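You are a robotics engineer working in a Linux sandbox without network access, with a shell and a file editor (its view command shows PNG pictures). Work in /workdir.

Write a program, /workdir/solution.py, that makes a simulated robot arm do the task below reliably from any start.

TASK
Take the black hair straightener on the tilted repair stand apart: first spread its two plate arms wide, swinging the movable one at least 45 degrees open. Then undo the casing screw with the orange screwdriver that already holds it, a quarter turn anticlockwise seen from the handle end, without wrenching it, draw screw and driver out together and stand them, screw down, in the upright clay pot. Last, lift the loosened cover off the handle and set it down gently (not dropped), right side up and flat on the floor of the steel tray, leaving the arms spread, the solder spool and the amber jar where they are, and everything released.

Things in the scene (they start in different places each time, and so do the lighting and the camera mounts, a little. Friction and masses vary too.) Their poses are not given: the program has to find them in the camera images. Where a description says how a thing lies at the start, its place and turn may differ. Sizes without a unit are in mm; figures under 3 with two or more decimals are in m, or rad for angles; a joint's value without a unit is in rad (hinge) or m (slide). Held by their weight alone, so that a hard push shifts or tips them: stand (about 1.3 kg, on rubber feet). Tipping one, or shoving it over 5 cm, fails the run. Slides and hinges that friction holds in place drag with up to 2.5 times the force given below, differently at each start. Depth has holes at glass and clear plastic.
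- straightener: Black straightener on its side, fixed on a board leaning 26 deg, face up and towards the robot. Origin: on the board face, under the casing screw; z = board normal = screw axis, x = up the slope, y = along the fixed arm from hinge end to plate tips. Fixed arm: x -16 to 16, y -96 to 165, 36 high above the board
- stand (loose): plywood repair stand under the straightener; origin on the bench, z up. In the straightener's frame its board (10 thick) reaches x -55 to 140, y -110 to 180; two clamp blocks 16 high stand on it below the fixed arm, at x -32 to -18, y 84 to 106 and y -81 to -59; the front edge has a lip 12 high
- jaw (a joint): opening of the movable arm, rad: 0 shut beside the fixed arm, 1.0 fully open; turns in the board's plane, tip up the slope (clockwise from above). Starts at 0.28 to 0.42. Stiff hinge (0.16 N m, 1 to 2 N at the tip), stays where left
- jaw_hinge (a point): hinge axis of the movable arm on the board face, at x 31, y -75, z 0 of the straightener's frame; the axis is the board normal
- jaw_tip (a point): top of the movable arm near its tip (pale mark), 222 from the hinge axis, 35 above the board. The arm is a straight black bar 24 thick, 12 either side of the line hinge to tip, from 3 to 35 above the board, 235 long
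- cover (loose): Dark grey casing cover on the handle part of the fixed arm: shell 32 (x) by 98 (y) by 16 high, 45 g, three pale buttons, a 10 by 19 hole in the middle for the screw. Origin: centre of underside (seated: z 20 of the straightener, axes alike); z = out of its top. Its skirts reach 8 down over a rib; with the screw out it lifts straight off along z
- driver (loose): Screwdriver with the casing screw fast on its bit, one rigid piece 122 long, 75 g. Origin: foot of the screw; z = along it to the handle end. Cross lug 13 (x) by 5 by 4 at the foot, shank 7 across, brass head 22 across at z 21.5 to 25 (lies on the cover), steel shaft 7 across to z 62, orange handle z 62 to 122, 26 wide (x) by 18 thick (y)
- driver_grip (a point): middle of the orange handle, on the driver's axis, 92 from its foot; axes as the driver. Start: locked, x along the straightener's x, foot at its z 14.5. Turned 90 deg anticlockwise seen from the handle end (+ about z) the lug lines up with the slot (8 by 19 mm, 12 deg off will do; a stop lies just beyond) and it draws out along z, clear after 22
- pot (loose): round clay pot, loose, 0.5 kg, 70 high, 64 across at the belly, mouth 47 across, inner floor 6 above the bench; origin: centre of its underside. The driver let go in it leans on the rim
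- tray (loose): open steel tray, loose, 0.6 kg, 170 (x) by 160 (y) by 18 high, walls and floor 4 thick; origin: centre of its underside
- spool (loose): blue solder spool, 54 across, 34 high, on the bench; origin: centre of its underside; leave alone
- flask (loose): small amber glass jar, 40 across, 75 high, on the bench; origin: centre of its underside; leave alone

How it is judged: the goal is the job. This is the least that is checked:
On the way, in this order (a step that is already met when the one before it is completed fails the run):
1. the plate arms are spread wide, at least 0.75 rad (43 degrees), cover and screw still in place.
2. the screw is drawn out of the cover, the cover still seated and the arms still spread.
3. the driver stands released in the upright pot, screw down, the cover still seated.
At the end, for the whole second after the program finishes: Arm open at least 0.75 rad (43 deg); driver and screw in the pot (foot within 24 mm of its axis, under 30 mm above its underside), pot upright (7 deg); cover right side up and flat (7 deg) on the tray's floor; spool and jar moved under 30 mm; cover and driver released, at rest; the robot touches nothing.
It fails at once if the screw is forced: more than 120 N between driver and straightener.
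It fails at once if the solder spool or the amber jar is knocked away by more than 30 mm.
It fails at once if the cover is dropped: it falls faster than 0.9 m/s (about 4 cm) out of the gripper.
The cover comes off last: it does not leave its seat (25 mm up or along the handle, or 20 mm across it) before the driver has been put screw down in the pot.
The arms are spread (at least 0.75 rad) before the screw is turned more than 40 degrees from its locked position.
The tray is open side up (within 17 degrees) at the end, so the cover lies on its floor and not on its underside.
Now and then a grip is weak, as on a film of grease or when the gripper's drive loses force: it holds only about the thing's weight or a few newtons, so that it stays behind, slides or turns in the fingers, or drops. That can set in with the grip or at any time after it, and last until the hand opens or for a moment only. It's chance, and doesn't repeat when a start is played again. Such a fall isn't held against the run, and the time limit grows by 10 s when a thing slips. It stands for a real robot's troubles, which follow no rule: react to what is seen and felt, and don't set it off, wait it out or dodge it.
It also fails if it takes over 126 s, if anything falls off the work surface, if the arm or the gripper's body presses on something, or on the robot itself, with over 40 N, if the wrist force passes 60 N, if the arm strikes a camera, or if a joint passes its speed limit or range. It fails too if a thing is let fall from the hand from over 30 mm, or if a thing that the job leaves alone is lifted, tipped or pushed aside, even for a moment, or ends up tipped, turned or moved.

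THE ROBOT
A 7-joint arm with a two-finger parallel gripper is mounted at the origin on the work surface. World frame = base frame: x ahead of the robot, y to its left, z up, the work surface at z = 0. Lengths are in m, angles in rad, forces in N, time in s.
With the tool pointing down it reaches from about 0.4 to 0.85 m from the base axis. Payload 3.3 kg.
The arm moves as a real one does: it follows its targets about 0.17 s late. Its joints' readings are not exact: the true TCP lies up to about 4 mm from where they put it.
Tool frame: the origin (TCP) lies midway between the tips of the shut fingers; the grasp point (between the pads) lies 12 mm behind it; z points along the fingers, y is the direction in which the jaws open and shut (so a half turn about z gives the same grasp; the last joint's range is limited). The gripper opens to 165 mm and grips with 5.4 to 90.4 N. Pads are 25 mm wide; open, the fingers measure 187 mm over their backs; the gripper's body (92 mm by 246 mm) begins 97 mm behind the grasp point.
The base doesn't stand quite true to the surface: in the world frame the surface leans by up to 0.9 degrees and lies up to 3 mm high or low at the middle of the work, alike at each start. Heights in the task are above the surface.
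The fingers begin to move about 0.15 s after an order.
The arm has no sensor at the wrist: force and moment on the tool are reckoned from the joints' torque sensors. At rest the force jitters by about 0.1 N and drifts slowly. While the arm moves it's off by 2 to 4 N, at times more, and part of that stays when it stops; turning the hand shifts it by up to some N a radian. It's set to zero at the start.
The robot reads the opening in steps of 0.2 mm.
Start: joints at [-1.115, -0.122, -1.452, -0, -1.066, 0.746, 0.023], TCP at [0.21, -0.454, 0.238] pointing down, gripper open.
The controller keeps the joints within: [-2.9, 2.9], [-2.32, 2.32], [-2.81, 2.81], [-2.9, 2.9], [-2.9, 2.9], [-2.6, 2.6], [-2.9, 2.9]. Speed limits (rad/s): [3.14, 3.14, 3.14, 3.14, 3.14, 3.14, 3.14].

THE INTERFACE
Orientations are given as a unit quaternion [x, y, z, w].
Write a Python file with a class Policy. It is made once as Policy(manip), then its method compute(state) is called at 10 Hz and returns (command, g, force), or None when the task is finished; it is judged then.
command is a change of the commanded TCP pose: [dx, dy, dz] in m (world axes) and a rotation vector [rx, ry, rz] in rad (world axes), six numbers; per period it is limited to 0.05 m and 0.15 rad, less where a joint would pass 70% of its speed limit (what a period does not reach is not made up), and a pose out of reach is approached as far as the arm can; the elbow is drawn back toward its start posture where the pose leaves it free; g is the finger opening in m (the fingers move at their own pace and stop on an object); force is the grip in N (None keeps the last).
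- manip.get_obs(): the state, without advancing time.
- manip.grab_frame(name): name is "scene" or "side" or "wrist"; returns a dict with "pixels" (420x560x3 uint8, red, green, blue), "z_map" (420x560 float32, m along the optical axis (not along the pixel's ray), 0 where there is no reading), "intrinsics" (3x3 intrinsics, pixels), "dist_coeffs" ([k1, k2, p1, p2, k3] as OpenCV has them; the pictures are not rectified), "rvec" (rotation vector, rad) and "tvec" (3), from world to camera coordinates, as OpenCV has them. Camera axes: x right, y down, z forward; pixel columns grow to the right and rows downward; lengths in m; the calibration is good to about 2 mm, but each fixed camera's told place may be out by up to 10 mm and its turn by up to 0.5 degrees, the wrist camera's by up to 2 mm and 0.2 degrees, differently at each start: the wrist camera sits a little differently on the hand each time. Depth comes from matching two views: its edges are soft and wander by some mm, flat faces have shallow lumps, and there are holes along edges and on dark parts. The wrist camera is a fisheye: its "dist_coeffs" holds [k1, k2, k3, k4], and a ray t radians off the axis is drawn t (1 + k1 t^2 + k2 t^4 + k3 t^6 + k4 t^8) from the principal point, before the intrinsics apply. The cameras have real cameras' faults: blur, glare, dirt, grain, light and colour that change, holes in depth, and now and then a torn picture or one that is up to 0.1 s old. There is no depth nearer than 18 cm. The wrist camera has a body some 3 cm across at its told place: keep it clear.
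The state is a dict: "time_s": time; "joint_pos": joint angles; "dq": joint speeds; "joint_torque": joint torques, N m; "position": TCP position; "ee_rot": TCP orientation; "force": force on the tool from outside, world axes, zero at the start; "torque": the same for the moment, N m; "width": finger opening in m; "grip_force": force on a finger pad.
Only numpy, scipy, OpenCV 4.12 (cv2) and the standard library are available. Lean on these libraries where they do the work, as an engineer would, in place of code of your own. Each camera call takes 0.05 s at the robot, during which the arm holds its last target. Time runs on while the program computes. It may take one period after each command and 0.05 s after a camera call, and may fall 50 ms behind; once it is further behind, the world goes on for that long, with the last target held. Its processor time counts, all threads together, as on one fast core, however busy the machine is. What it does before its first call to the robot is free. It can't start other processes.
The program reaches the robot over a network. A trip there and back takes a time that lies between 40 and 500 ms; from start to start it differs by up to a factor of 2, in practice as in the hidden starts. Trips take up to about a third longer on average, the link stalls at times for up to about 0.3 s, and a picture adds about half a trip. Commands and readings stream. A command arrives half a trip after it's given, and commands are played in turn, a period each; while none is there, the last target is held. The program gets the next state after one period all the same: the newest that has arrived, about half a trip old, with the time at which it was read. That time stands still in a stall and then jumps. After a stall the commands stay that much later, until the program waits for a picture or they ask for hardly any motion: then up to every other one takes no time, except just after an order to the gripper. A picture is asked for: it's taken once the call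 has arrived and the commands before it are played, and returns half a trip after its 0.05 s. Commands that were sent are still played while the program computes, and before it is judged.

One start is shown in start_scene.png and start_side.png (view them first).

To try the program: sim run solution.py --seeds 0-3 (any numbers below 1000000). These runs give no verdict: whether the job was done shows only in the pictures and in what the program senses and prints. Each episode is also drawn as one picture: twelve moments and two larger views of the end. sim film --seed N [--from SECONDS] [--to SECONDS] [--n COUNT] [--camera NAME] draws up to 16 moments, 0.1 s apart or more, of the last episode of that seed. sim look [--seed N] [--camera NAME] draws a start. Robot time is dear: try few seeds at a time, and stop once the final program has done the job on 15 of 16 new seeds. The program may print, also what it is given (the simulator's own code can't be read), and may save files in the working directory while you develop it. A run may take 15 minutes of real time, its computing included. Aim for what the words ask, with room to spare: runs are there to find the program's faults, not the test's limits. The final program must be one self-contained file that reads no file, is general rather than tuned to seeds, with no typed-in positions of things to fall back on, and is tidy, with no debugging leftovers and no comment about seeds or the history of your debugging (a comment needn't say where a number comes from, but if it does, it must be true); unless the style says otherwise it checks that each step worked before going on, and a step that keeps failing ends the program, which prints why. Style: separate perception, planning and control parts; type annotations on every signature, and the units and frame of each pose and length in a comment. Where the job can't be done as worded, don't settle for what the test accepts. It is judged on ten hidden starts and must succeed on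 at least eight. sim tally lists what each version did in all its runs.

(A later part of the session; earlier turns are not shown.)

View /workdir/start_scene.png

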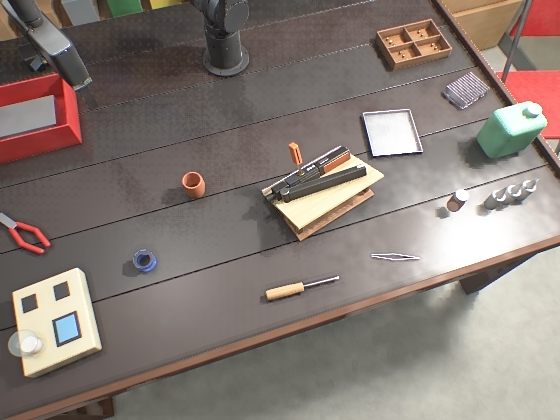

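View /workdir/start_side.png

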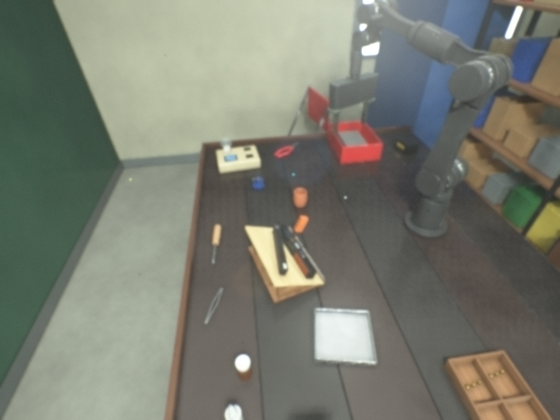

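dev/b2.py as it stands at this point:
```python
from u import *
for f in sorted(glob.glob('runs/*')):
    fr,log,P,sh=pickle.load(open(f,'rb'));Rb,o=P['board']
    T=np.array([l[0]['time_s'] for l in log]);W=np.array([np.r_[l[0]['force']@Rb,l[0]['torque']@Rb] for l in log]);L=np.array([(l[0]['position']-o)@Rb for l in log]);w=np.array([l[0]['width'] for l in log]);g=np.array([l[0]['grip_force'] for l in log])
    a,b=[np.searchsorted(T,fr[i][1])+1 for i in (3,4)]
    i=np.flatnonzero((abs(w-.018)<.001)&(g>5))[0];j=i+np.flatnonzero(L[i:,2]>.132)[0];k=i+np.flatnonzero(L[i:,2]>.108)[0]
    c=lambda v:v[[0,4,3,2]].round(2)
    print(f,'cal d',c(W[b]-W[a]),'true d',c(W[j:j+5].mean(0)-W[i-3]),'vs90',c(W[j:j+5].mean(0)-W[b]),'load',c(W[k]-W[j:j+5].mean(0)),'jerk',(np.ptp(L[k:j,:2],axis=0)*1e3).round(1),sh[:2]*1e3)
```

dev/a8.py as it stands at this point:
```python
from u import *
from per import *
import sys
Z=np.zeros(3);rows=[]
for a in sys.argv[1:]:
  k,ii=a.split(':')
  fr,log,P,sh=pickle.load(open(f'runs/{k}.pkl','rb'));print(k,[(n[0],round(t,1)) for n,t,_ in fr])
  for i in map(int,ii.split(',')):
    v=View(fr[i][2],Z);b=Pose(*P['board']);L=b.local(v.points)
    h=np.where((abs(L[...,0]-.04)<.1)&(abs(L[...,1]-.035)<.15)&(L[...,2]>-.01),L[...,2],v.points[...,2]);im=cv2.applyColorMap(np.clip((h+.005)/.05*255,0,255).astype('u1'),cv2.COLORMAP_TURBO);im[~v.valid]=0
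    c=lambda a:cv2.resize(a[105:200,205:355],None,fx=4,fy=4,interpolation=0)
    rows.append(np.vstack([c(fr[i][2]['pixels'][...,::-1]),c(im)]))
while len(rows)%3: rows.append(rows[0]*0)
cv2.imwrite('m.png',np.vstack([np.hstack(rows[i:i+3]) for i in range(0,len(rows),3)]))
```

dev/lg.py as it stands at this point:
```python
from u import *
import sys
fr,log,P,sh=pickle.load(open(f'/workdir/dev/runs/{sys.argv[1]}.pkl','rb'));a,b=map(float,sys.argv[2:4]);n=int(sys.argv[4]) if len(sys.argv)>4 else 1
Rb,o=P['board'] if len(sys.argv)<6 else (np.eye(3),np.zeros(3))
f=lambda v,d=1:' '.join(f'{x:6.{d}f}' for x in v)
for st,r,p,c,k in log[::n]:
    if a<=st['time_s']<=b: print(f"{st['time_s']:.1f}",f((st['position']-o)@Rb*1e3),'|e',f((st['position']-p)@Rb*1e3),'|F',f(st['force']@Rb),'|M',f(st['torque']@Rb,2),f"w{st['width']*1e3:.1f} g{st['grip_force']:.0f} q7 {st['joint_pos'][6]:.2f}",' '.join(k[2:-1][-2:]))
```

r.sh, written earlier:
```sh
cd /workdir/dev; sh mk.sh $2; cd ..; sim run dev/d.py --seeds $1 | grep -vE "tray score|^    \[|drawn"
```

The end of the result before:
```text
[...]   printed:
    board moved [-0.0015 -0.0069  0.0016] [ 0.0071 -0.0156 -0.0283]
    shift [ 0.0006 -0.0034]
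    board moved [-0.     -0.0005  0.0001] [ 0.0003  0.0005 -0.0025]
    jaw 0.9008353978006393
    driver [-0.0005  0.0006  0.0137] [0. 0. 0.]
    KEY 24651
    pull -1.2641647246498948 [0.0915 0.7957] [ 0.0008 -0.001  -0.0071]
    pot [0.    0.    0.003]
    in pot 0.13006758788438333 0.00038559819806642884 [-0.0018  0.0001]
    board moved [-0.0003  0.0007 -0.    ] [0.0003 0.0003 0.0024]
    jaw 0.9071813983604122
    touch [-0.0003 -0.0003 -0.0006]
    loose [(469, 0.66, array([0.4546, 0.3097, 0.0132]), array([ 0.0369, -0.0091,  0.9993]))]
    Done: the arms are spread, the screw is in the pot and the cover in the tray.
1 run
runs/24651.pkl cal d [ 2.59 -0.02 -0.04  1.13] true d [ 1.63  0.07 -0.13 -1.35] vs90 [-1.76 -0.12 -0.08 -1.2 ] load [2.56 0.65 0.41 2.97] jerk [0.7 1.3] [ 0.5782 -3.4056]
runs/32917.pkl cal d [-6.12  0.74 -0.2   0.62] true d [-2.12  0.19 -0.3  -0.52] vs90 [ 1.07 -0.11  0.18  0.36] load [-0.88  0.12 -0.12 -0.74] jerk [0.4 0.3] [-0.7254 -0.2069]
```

```bash
cd /workdir/dev; cat > injl.py <<'E'
def inject(s,st,c,k):
    a=s.arm;D=s.__dict__.setdefault('D',{})
    if a.held_width and any('unscrew' in x for x in k):
        L=s.job.board.local(a.target.pos)
        if 'l' not in D and L[2]>.1095: D['l']=1;print('INJECT lean',st['time_s'])
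        if D.get('l')==1:
            if L[2]>.145: D['l']=2
            return c[0],.0205,c[2]
    return c
E
sh r.sh 11-12 injl.py | grep -v "board moved"; sh r.sh 13-16 injc.py | grep -v "board moved"; python3 b2.py
```

```text
seed 11: ran (105.57 s, 0.22 s of it while the program computed)
  peaks (forces smoothed over 0.04 s; joint_speed as a share of its limit): {'wrist_N': 10.59, 'joint_speed': 0.47}
  printed:
    shift [-0.0015  0.0013]
    jaw 0.8990707801391761
    driver [-0.0004  0.0007  0.0141] [0. 0. 0.]
    KEY 23042
    pull 10.58236367304711 [-2.375  -0.0188] [-0.0002  0.0013 -0.0068]
    pull 3.3563711347783984 [0.9751 0.3327] [-0.0001  0.0028 -0.0069]
    INJECT lean 47.3917
    Setback at 50.0 s, moving the screw to the pot: it slipped out of the fingers
    leaning [-0.2467  0.0182  1.5403  0.0132] 0.0005887154442694442
    driver [ 0.0032 -0.0002  0.0151] [-0.2006 -0.178   1.5343]
    pull 1.0482593215526315 [0.1183 0.0185] [-0.0001 -0.     -0.0067]
    pot [0.    0.    0.003]
    in pot 0.1293871738247122 0.000389599377904148 [-0.001  -0.0009]
    jaw 0.903759053706948
    touch [ 0.0005  0.0002 -0.0012]
    loose [(450, 0.71, array([0.4056, 0.3939, 0.0131]), array([-0.0184,  0.0205,  0.9996]))]
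    Done: the arms are spread, the screw is in the pot and the cover in the tray.
seed 12: ran (93.76 s, 0.44 s of it while the program computed)
  peaks (forces smoothed over 0.04 s; joint_speed as a share of its limit): {'wrist_N': 11.46, 'joint_speed': 0.51}
  printed:
    shift [ 0.0003 -0.0002]
    jaw 0.8875943402425812
    driver [-0.0004  0.0005  0.0139] [0. 0. 0.]
    KEY 69140
    pull 1.4952165076874815 [-0.8691  1.0162] [-0.0004  0.0016 -0.0072]
    INJECT lean 39.8083
    Setback at 42.2 s, moving the screw to the pot: it slipped out of the fingers
    leaning [-0.2448 -0.1889  1.6115  0.0128] 0.0006122704630738916
    driver [0.003  0.0023 0.0158] [-0.0457 -0.3306  1.5763]
    pull 2.0670832832149766 [0.4616 0.6088] [ 0.0001  0.0012 -0.0071]
    pot [0.    0.    0.003]
    in pot 0.12955328355557216 0.00038057490747149384 [ 0.0011 -0.0002]
    jaw 0.8965062561307778
    touch [-0.0004 -0.0001 -0.0008]
    loose [(449, 0.74, array([ 0.4608, -0.2527,  0.0127]), array([0.014 , 0.0045, 0.9999])), (78, 0.12, array([0.5047, 0.08  , 0.0664]), array([ 0.8524, -0.1405,  0.5036]))]
    Done: the arms are spread, the screw is in the pot and the cover in the tray.
2 run
seed 13: ran (91.27 s, 0.41 s of it while the program computed)
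  peaks (forces smoothed over 0.04 s; joint_speed as a share of its limit): {'wrist_N': 8.81, 'joint_speed': 0.47}
  printed:
    shift [0.0006 0.0007]
    jaw 0.8983326493707788
    driver [-0.0001  0.0003  0.0138] [0. 0. 0.]
    KEY 82609
    pull 1.980819659177423 [-0.0925 -0.4625] [ 0.0008  0.0004 -0.0076]
    pot [0.    0.    0.003]
    in pot 0.129737841343751 0.00034046347719320986 [0.0017 0.0021]
    jaw 0.9067651183561463
    INJECT c 66.8167 0.13049572834014117
    Setback at 68.0 s, moving the cover to the tray: it slipped out of the fingers
    loose [(392, 0.73, array([ 0.5176, -0.1384,  0.0096]), array([0.0226, 0.0269, 0.9994]))]
    transfer 71.0 [ 0.5177 -0.1383  0.0056] [ 0.0301  0.0181 -0.9994] [ 0.4898 -0.355   0.01  ] [ 0.0149 -0.0007 -0.9999] 0.032 0.02
    touch [-0.0002 -0.0002 -0.0011]
    loose [(460, 0.72, array([ 0.4916, -0.3559,  0.0132]), array([ 0.0182, -0.0198,  0.9996]))]
    Done: the arms are spread, the screw is in the pot and the cover in the tray.
seed 14: ran (85.58 s, 0.66 s of it while the program computed)
  peaks (forces smoothed over 0.04 s; joint_speed as a share of its limit): {'wrist_N': 8.81, 'joint_speed': 0.48}
  printed:
    shift [ 0.0002 -0.    ]
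    jaw 0.9051083698749338
    driver [0.0004 0.0004 0.0143] [0. 0. 0.]
    KEY 59524
    pull 3.605212936833036 [0.0345 0.2385] [ 0.0009  0.0011 -0.0067]
    pot [0.    0.    0.003]
    in pot 0.13028352031816678 0.00038767986381964053 [ 0.0009 -0.0013]
    jaw 0.9120409904377889
    INJECT c 59.1 0.038430096020209484
    Setback at 60.2 s, moving the cover to the tray: it slipped out of the fingers
    loose [(330, 0.62, array([0.3872, 0.0206, 0.0056]), array([ 0.0276, -0.0066,  0.9996]))]
    loose [(375, 0.69, array([0.3891, 0.02  , 0.0066]), array([ 0.0279, -0.0018,  0.9996]))]
    transfer 65.8 [0.3922 0.0275 0.0028] [ 0.0122  0.0252 -0.9996] [0.5174 0.4474 0.0111] [ 0.011   0.0099 -0.9999] 0.098 0.02
    touch [-0.0001  0.     -0.0011]
    loose [(434, 0.7, array([0.5212, 0.4396, 0.0144]), array([-0.0269, -0.0146,  0.9995])), (122, 0.07, array([0.1692, 0.5622, 0.0113]), array([-0.9468,  0.3213, -0.017 ]))]
    Done: the arms are spread, the screw is in the pot and the cover in the tray.
seed 15: ran (79.44 s, 0.48 s of it while the program computed)
  peaks (forces smoothed over 0.04 s; joint_speed as a share of its limit): {'wrist_N': 10.49, 'joint_speed': 0.49}
  printed:
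    shift [-0.0004 -0.0015]
    jaw 0.898829995231087
    driver [ 0.0004 -0.0001  0.0143] [0. 0. 0.]
    KEY 40255
    pull 1.2407688848109164 [-0.2305 -0.2768] [ 0.0009  0.     -0.0071]
    pot [0.    0.    0.003]
    in pot 0.1299257500989489 0.00041860245655134996 [ 0.0017 -0.0013]
    jaw 0.8925511746674869
    INJECT c 56.8583 0.020318464753523682
    Setback at 57.9 s, moving the cover to the tray: it slipped out of the fingers
    loose [(379, 0.69, array([0.4294, 0.0686, 0.0081]), array([-0.0266, -0.007 ,  0.9996]))]
    transfer 60.3 [0.4295 0.0686 0.0041] [ 0.0275  0.0003 -0.9996] [0.4449 0.4448 0.011 ] [ 0.0073  0.0071 -0.9999] 0.032 0.02
    touch [-0.0001 -0.     -0.001 ]
    loose [(455, 0.7, array([0.4467, 0.4445, 0.0143]), array([-0.0311,  0.0168,  0.9994])), (85, 0.03, array([0.1098, 0.5639, 0.0114]), array([-0.9951,  0.0042, -0.0988]))]
    Done: the arms are spread, the screw is in the pot and the cover in the tray.
seed 16: ran (96.94 s, 0.92 s of it while the program computed)
  peaks (forces smoothed over 0.04 s; joint_speed as a share of its limit): {'wrist_N': 6.57, 'joint_speed': 0.64}
  printed:
    shift [-0.0008 -0.0003]
    jaw 0.902896149804959
    driver [-0.0002 -0.      0.0138] [0. 0. 0.]
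    KEY 32785
    pull 0.38341476806705604 [-0.4696 -0.4935] [ 0.0003  0.0008 -0.007 ]
    pot [0.    0.    0.003]
    in pot 0.129690090351114 0.00039131878783200404 [ 0.0007 -0.0001]
    jaw 0.9061525254549794
    INJECT c 59.8167 -0.07479432947264202
    Setback at 60.9 s, moving the cover to the tray: it slipped out of the fingers
    jaw 0.8978421574377902
    loose [(87, 0.38, array([ 0.869 , -0.0643,  0.0144]), array([ 0.7852, -0.0897,  0.6128]))]
    loose [(205, 0.43, array([ 0.8686, -0.0809,  0.0143]), array([0.8897, 0.0048, 0.4565]))]
    Setback at 69.1 s, moving the cover to the tray: the hand cannot get at it where it lies
    loose [(203, 0.29, array([ 0.861 , -0.0819,  0.0157]), array([-0.7904, -0.0249,  0.6121]))]
    loose [(204, 0.35, array([ 0.8647, -0.0723,  0.0149]), array([-0.97  ,  0.0146,  0.2428]))]
    loose []
    loose []
    loose []
    Setback at 87.9 s, moving the cover to the tray: the arm did not get to where it was sent
    loose [(204, 0.45, array([ 0.8685, -0.0839,  0.0155]), array([0.8776, 0.0064, 0.4793]))]
    Setback at 91.1 s, moving the cover to the tray: the hand cannot get at it where it lies
    loose [(202, 0.4, array([ 0.8675, -0.0843,  0.0154]), array([0.8319, 0.0041, 0.5549]))]
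    Setback at 94.7 s, moving the cover to the tray: the hand cannot get at it where it lies
    Stopped: moving the cover to the tray kept failing: the hand cannot get at it where it lies
4 run
runs/23042.pkl cal d [-1.82 -0.16 -0.11  0.02] true d [-2.35 -0.19 -0.06 -1.4 ] vs90 [-1.3   0.    0.03 -0.97] load [ 0.64  0.05  0.15 -2.03] jerk [0.9 0.4] [-1.4898  1.2514]
runs/24651.pkl cal d [ 2.59 -0.02 -0.04  1.13] true d [ 1.63  0.07 -0.13 -1.35] vs90 [-1.76 -0.12 -0.08 -1.2 ] load [2.56 0.65 0.41 2.97] jerk [0.7 1.3] [ 0.5782 -3.4056]
runs/32785.pkl cal d [-0.84  0.36  0.47 -2.27] true d [-3.67  0.74  0.96 -1.66] vs90 [-1.66  0.35 -0.   -1.19] load [ 0.12 -0.06 -0.32 -0.14] jerk [0.1 0.6] [-0.8155 -0.3016]
runs/32917.pkl cal d [-6.12  0.74 -0.2   0.62] true d [-2.12  0.19 -0.3  -0.52] vs90 [ 1.07 -0.11  0.18  0.36] load [-0.88  0.12 -0.12 -0.74] jerk [0.4 0.3] [-0.7254 -0.2069]
runs/40255.pkl cal d [ 0.74 -0.55  0.3   0.34] true d [ 0.16 -0.39  0.27  0.32] vs90 [-0.5   0.06 -0.13 -1.05] load [ 0.4   0.15  0.17 -1.25] jerk [0.2 0.2] [-0.3548 -1.5436]
runs/59524.pkl cal d [ 0.84  0.1   0.02 -1.28] true d [ 0.9   0.38 -0.04 -3.76] vs90 [-0.56  0.29  0.04 -2.79] load [-1.13 -0.05  0.03  0.3 ] jerk [0.6 0.4] [ 0.1902 -0.0131]
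runs/69140.pkl cal d [-2.43 -0.81 -0.29 -1.93] true d [-0.26 -0.18 -0.06 -1.09] vs90 [ 0.26  0.07  0.17 -0.5 ] load [ 3.1   0.63  0.56 -0.41] jerk [1.2 0.5] [ 0.2947 -0.2472]
runs/82609.pkl cal d [ 2.45  0.21 -0.15 -2.36] true d [ 2.77 -0.03 -0.36 -2.72] vs90 [-0.49  0.08 -0.21 -2.4 ] load [ 1.67  0.   -0.05 -0.37] jerk [0.2 0.1] [0.58   0.7328]
```

```bash
cd /workdir/dev; cp runs/32785.pkl runs/23042.pkl old/; python3 a8.py 32785:8,14,15 23042:3,4,5; python3 lg.py 23042 30 48 3
```

View /workdir/dev/m.png

```text
32785 [('s', 0.5), ('w', 3.7), ('w', 6.7), ('w', 10.0), ('w', 13.0), ('w', 23.8), ('w', 49.0), ('w', 52.1), ('w', 63.4), ('w', 65.7), ('w', 68.4), ('w', 70.3), ('w', 72.3), ('w', 74.4), ('w', 76.8), ('w', 79.7), ('w', 91.1), ('w', 94.7)]
23042 [('s', 0.6), ('w', 4.0), ('w', 9.2), ('w', 12.2), ('w', 15.3), ('w', 26.6), ('w', 52.6), ('w', 55.3), ('w', 81.7), ('w', 84.9), ('w', 103.4)]
30.2    1.6   -1.1  119.1 |e   -0.6   -0.5   20.3 |F   -1.3   -0.7    2.8 |M  -0.03   0.84   0.02 w50.0 g0 q7 0.45 feel:1058 settle:1045
30.5    1.5   -1.3  105.7 |e   -0.6   -0.7    7.0 |F    0.5    0.6    2.2 |M  -0.06   0.84  -0.01 w50.0 g0 q7 0.45 feel:1058 settle:1045
30.9    1.6   -1.5   98.8 |e   -0.5   -0.8    0.0 |F    0.9    1.4    2.4 |M  -0.08   0.86  -0.06 w50.0 g0 q7 0.45 grasp:1094 set_fingers:1084
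31.1    1.8   -1.3   98.6 |e   -0.3   -0.7   -0.2 |F    0.8    1.3    2.4 |M  -0.08   0.86  -0.05 w50.0 g0 q7 0.45 grasp:1094 set_fingers:1084
31.4    1.9   -1.2   98.5 |e   -0.2   -0.6   -0.3 |F    0.6    1.4    2.3 |M  -0.08   0.86  -0.05 w23.4 g0 q7 0.45 grasp:1094 set_fingers:1084
31.7    1.9   -1.2   98.5 |e   -0.2   -0.6   -0.2 |F    0.8    1.2    3.0 |M  -0.12   0.91  -0.05 w18.0 g10 q7 0.45 unscrew:1460 grasp:1097
32.0    1.9   -1.2   98.5 |e   -0.2   -0.6   -0.3 |F    1.0    1.0    3.7 |M  -0.12   0.89  -0.04 w18.0 g10 q7 0.45 unscrew:1460 grasp:1097
32.3    2.0   -1.1   98.5 |e   -0.2   -0.5   -0.2 |F    1.4    0.8    3.7 |M  -0.11   0.84  -0.02 w17.8 g40 q7 0.45 feel:1057 move:1034
32.6    1.9   -1.1   98.5 |e   -0.2   -0.5   -0.3 |F    1.6    0.6    4.2 |M  -0.14   0.74  -0.02 w17.8 g40 q7 0.45 feel:1057 move:1034
32.9    1.9   -1.1   98.5 |e   -0.3   -0.4   -0.3 |F    1.9    1.4    4.5 |M  -0.09   0.75  -0.06 w17.8 g40 q7 0.44 feel:1057 move:1034
33.2    1.8   -0.6   98.5 |e   -0.3   -0.0   -0.2 |F   -0.0   -0.0    2.4 |M   0.00   0.58  -0.01 w17.8 g40 q7 0.30 feel:1057 move:1034
33.5    1.7   -0.1   98.5 |e   -0.4    0.5   -0.3 |F    1.3    1.2    3.2 |M   0.00   0.49  -0.03 w17.8 g40 q7 0.14 feel:1057 move:1034
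33.8    0.7   -0.4   98.0 |e   -1.4    0.2   -0.7 |F   -0.1   -0.1    1.5 |M  -0.07   0.70  -0.00 w18.0 g6 q7 -0.01 feel:1057 move:1034
34.1    0.1   -0.8   97.5 |e   -2.1   -0.2   -1.3 |F    1.8   -1.1    3.8 |M  -0.19   0.76   0.09 w18.0 g5 q7 -0.18 feel:1057 move:1034
34.5   -0.0   -1.2   97.3 |e   -2.2   -0.5   -1.5 |F   -0.2    1.3    3.4 |M  -0.16   0.60  -0.06 w17.8 g40 q7 -0.35 feel:1057 move:1034
34.7    0.2   -1.1   97.2 |e   -1.9   -0.5   -1.5 |F   -0.3    2.3    2.7 |M  -0.07   0.42  -0.10 w17.8 g40 q7 -0.49 feel:1057 move:1034
35.0    0.6   -1.0   97.2 |e   -1.5   -0.3   -1.5 |F    2.2    3.9    4.7 |M  -0.21   0.29   0.01 w17.8 g40 q7 -0.67 feel:1057 move:1034
35.4    1.0   -0.9   97.2 |e   -1.2   -0.2   -1.5 |F    2.4    3.0    3.5 |M  -0.16   0.15   0.02 w17.8 g40 q7 -0.82 feel:1058 settle:1045
35.6    1.4   -0.7   97.2 |e   -0.8   -0.1   -1.5 |F    0.7    4.6    2.4 |M  -0.11  -0.02  -0.05 w17.8 g40 q7 -0.97 feel:1058 settle:1045
36.0    1.7   -0.7   97.2 |e   -0.4   -0.0   -1.5 |F    1.8    2.8    0.4 |M   0.02  -0.23  -0.02 w17.8 g40 q7 -1.10 feel:1058 settle:1045
36.2    1.5   -0.8   97.6 |e   -0.6   -0.2   -1.2 |F    1.9    2.7   -3.9 |M   0.17  -0.16  -0.02 w17.8 g40 q7 -1.12 relax:1155 settle:1045
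36.5    0.9   -0.9   98.0 |e   -1.3   -0.3   -0.8 |F    1.3    3.0   -4.0 |M   0.21  -0.11  -0.03 w17.8 g40 q7 -1.12 relax:1155 settle:1045
36.8    0.9   -0.9   98.1 |e   -1.2   -0.3   -0.7 |F    0.8    2.3   -4.8 |M   0.14   0.13  -0.02 w17.8 g40 q7 -1.12 relax:1161 wait:1017
37.1    1.1   -0.9   98.1 |e   -1.1   -0.2   -0.7 |F   -0.6    2.2   -5.1 |M   0.07   0.49  -0.02 w17.8 g40 q7 -1.12 relax:1161 wait:1017
37.4    1.2   -0.8   98.2 |e   -0.9   -0.2   -4.1 |F   -1.5    2.8   -7.1 |M   0.03   0.85  -0.01 w17.8 g40 q7 -1.12 draw_out:1172 move:1034
37.7    1.5   -1.0   98.6 |e   -0.7   -0.4   -7.2 |F   -2.8    2.5   -8.7 |M  -0.03   1.20  -0.01 w17.8 g40 q7 -1.12 draw_out:1172 move:1034
38.0    1.2   -1.5  100.2 |e   -0.9   -0.8   -5.5 |F   -4.0    1.6   -9.1 |M  -0.16   1.59  -0.02 w17.8 g40 q7 -1.12 relax:1155 settle:1045
38.3    0.8   -1.1  103.9 |e   -1.4   -0.5   -1.9 |F   -4.8    2.9   -9.3 |M  -0.23   1.75  -0.01 w17.8 g40 q7 -1.12 relax:1161 wait:1017
38.6    1.6   -0.6  105.2 |e   -0.5    0.0   -0.5 |F   -5.4    2.1   -8.7 |M  -0.33   1.80  -0.03 w17.8 g40 q7 -1.12 relax:1161 wait:1017
38.9    1.6   -0.5  105.5 |e   -0.5    0.2   -0.2 |F   -5.3    2.1   -8.5 |M  -0.34   1.80  -0.02 w17.8 g40 q7 -1.12 relax:1161 wait:1017
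39.2    1.7   -0.4  105.8 |e   -0.4    0.3    0.0 |F   -5.1    2.4   -8.7 |M  -0.28   1.78  -0.01 w17.8 g40 q7 -1.12 relax:1161 wait:1017
39.5    2.0   -0.3  106.1 |e   -0.1    0.3    0.3 |F   -5.6    2.2   -8.1 |M  -0.36   1.88  -0.03 w17.8 g40 q7 -1.12 relax:1161 wait:1017
39.9    2.3   -0.3  106.3 |e    0.2    0.3    0.6 |F   -6.1    1.7   -7.6 |M  -0.48   1.97  -0.03 w17.8 g40 q7 -1.12 relax:1161 wait:1017
40.1    1.6   -0.3  105.8 |e   -0.5    0.3    0.0 |F   -6.2    2.0   -7.5 |M  -0.39   2.00  -0.05 w17.8 g40 q7 -1.12 relax:1161 wait:1017
40.4    1.4   -0.4  105.6 |e   -0.8    0.3   -0.2 |F   -6.1    2.5   -7.6 |M  -0.34   1.95  -0.04 w17.8 g40 q7 -1.12 relax:1161 wait:1017
40.8    1.2   -0.4  105.5 |e   -0.9    0.2   -0.2 |F   -5.7    2.9   -8.0 |M  -0.28   1.87  -0.03 w17.8 g40 q7 -1.12 relax:1161 wait:1017
41.0    1.1   -0.4  105.5 |e   -1.0    0.2   -0.3 |F   -5.1    3.1   -8.5 |M  -0.22   1.77  -0.02 w17.8 g40 q7 -1.12 relax:1161 wait:1017
41.3    0.9   -0.4  105.5 |e   -1.3    0.2    0.6 |F   -4.7    2.8   -8.7 |M  -0.18   1.73  -0.01 w17.8 g40 q7 -1.12 draw_out:1183 move:1034
41.6    0.6   -0.5  105.5 |e   -1.6    0.1    5.9 |F   -4.8    3.1   -8.8 |M  -0.12   1.72  -0.01 w17.8 g40 q7 -1.12 draw_out:1183 move:1034
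41.9    0.0   -0.5  105.0 |e   -2.1    0.1    6.3 |F   -4.8    3.0   -7.0 |M  -0.19   1.91   0.02 w17.8 g40 q7 -1.12 draw_out:1184 settle:1045
42.2   -1.3    0.1  100.7 |e   -3.4    0.7    1.9 |F   -5.7    2.9   -4.3 |M  -0.41   2.44   0.08 w17.8 g40 q7 -1.12 draw_out:1184 settle:1045
42.5    0.8   -0.0   99.0 |e   -1.4    2.5    0.3 |F   -5.2    3.3   -3.8 |M  -0.12   2.34   0.07 w17.8 g40 q7 -1.12 draw_out:1169 move:1034
42.8    1.0   -0.2   98.8 |e   -1.2    3.4    0.1 |F   -5.0    3.6   -1.8 |M   0.06   2.33   0.09 w17.8 g40 q7 -1.12 relax:1155 settle:1045
43.1    1.3   -1.4   98.5 |e   -0.8    2.2   -0.3 |F   -5.0    4.7    1.6 |M   0.45   2.21   0.06 w17.8 g40 q7 -1.12 relax:1161 wait:1017
43.4    1.4   -3.1   98.5 |e   -0.8    0.5   -0.2 |F   -5.1    3.0    2.5 |M   0.25   2.34   0.07 w17.8 g40 q7 -1.13 relax:1161 wait:1017
43.7    1.3   -3.5   98.5 |e   -0.8    0.1   -0.2 |F   -4.7    2.8    2.0 |M   0.23   2.22   0.06 w17.8 g40 q7 -1.13 relax:1161 wait:1017
44.0    1.2   -3.8   98.6 |e   -1.0   -0.2   -0.2 |F   -3.6    2.8    0.9 |M   0.13   1.85   0.05 w17.8 g40 q7 -1.13 relax:1161 wait:1017
44.3    1.0   -4.0   98.6 |e   -1.2   -0.3   -0.1 |F   -1.9    2.2    0.4 |M  -0.03   1.38   0.05 w17.8 g40 q7 -1.13 relax:1161 wait:1017
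44.6    0.8   -4.1   98.7 |e   -1.4   -0.5    0.0 |F   -1.0    2.2    0.3 |M  -0.07   0.95   0.04 w17.8 g40 q7 -1.13 relax:1161 wait:1017
44.9    0.4   -4.2   98.7 |e   -1.7   -0.6   -2.2 |F   -0.2    1.9   -0.0 |M  -0.09   0.79   0.05 w17.8 g40 q7 -1.13 draw_out:1172 move:1034
45.2   -0.1   -3.9   98.6 |e   -2.2   -0.2   -6.4 |F   -0.8    1.6   -0.0 |M  -0.08   0.76   0.01 w17.8 g40 q7 -1.13 draw_out:1172 move:1034
45.5   -0.5   -4.1   99.6 |e   -2.6   -0.5   -6.2 |F    1.0    1.0   -1.7 |M   0.07   0.23  -0.02 w17.8 g40 q7 -1.13 relax:1155 settle:1045
45.8   -0.7   -4.3  103.8 |e   -2.9   -0.7   -2.0 |F    1.4    0.9   -2.5 |M  -0.01  -0.19  -0.05 w17.8 g40 q7 -1.12 relax:1155 settle:1045
46.1   -0.8   -3.8  105.3 |e   -3.0   -0.1   -0.5 |F    1.3    0.7   -2.6 |M  -0.02  -0.16  -0.05 w17.8 g40 q7 -1.12 relax:1155 settle:1045
46.4   -0.8   -3.6  105.5 |e   -3.0    0.1   -0.2 |F    1.4    0.4   -2.5 |M  -0.03  -0.06  -0.04 w17.8 g40 q7 -1.12 relax:1161 wait:1017
46.7   -0.8   -3.5  105.7 |e   -2.9    0.1   -0.1 |F    1.3    0.5   -2.5 |M   0.02   0.08  -0.03 w17.8 g40 q7 -1.12 relax:1161 wait:1017
47.0   -0.7   -3.5  105.8 |e   -2.9    0.1    0.0 |F    0.7    0.5   -2.3 |M   0.02   0.21  -0.03 w17.8 g40 q7 -1.12 relax:1161 wait:1017
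47.4   -0.7   -3.5  105.7 |e   -2.8    0.1   -0.9 |F    0.7    0.3   -1.5 |M  -0.01   0.22  -0.03 w17.8 g40 q7 -1.12 draw_out:1180 move:1034
47.6   -0.6   -3.5  105.6 |e   -2.8    0.2   -6.0 |F    0.7    0.4   -1.4 |M   0.00   0.17  -0.03 w17.8 g40 q7 -1.12 draw_out:1180 move:1034
47.9   -0.6   -3.5  105.7 |e   -2.7    0.2  -11.0 |F    0.5    0.8   -2.1 |M   0.03   0.26  -0.03 w17.8 g40 q7 -1.12 draw_out:1180 move:1034
```

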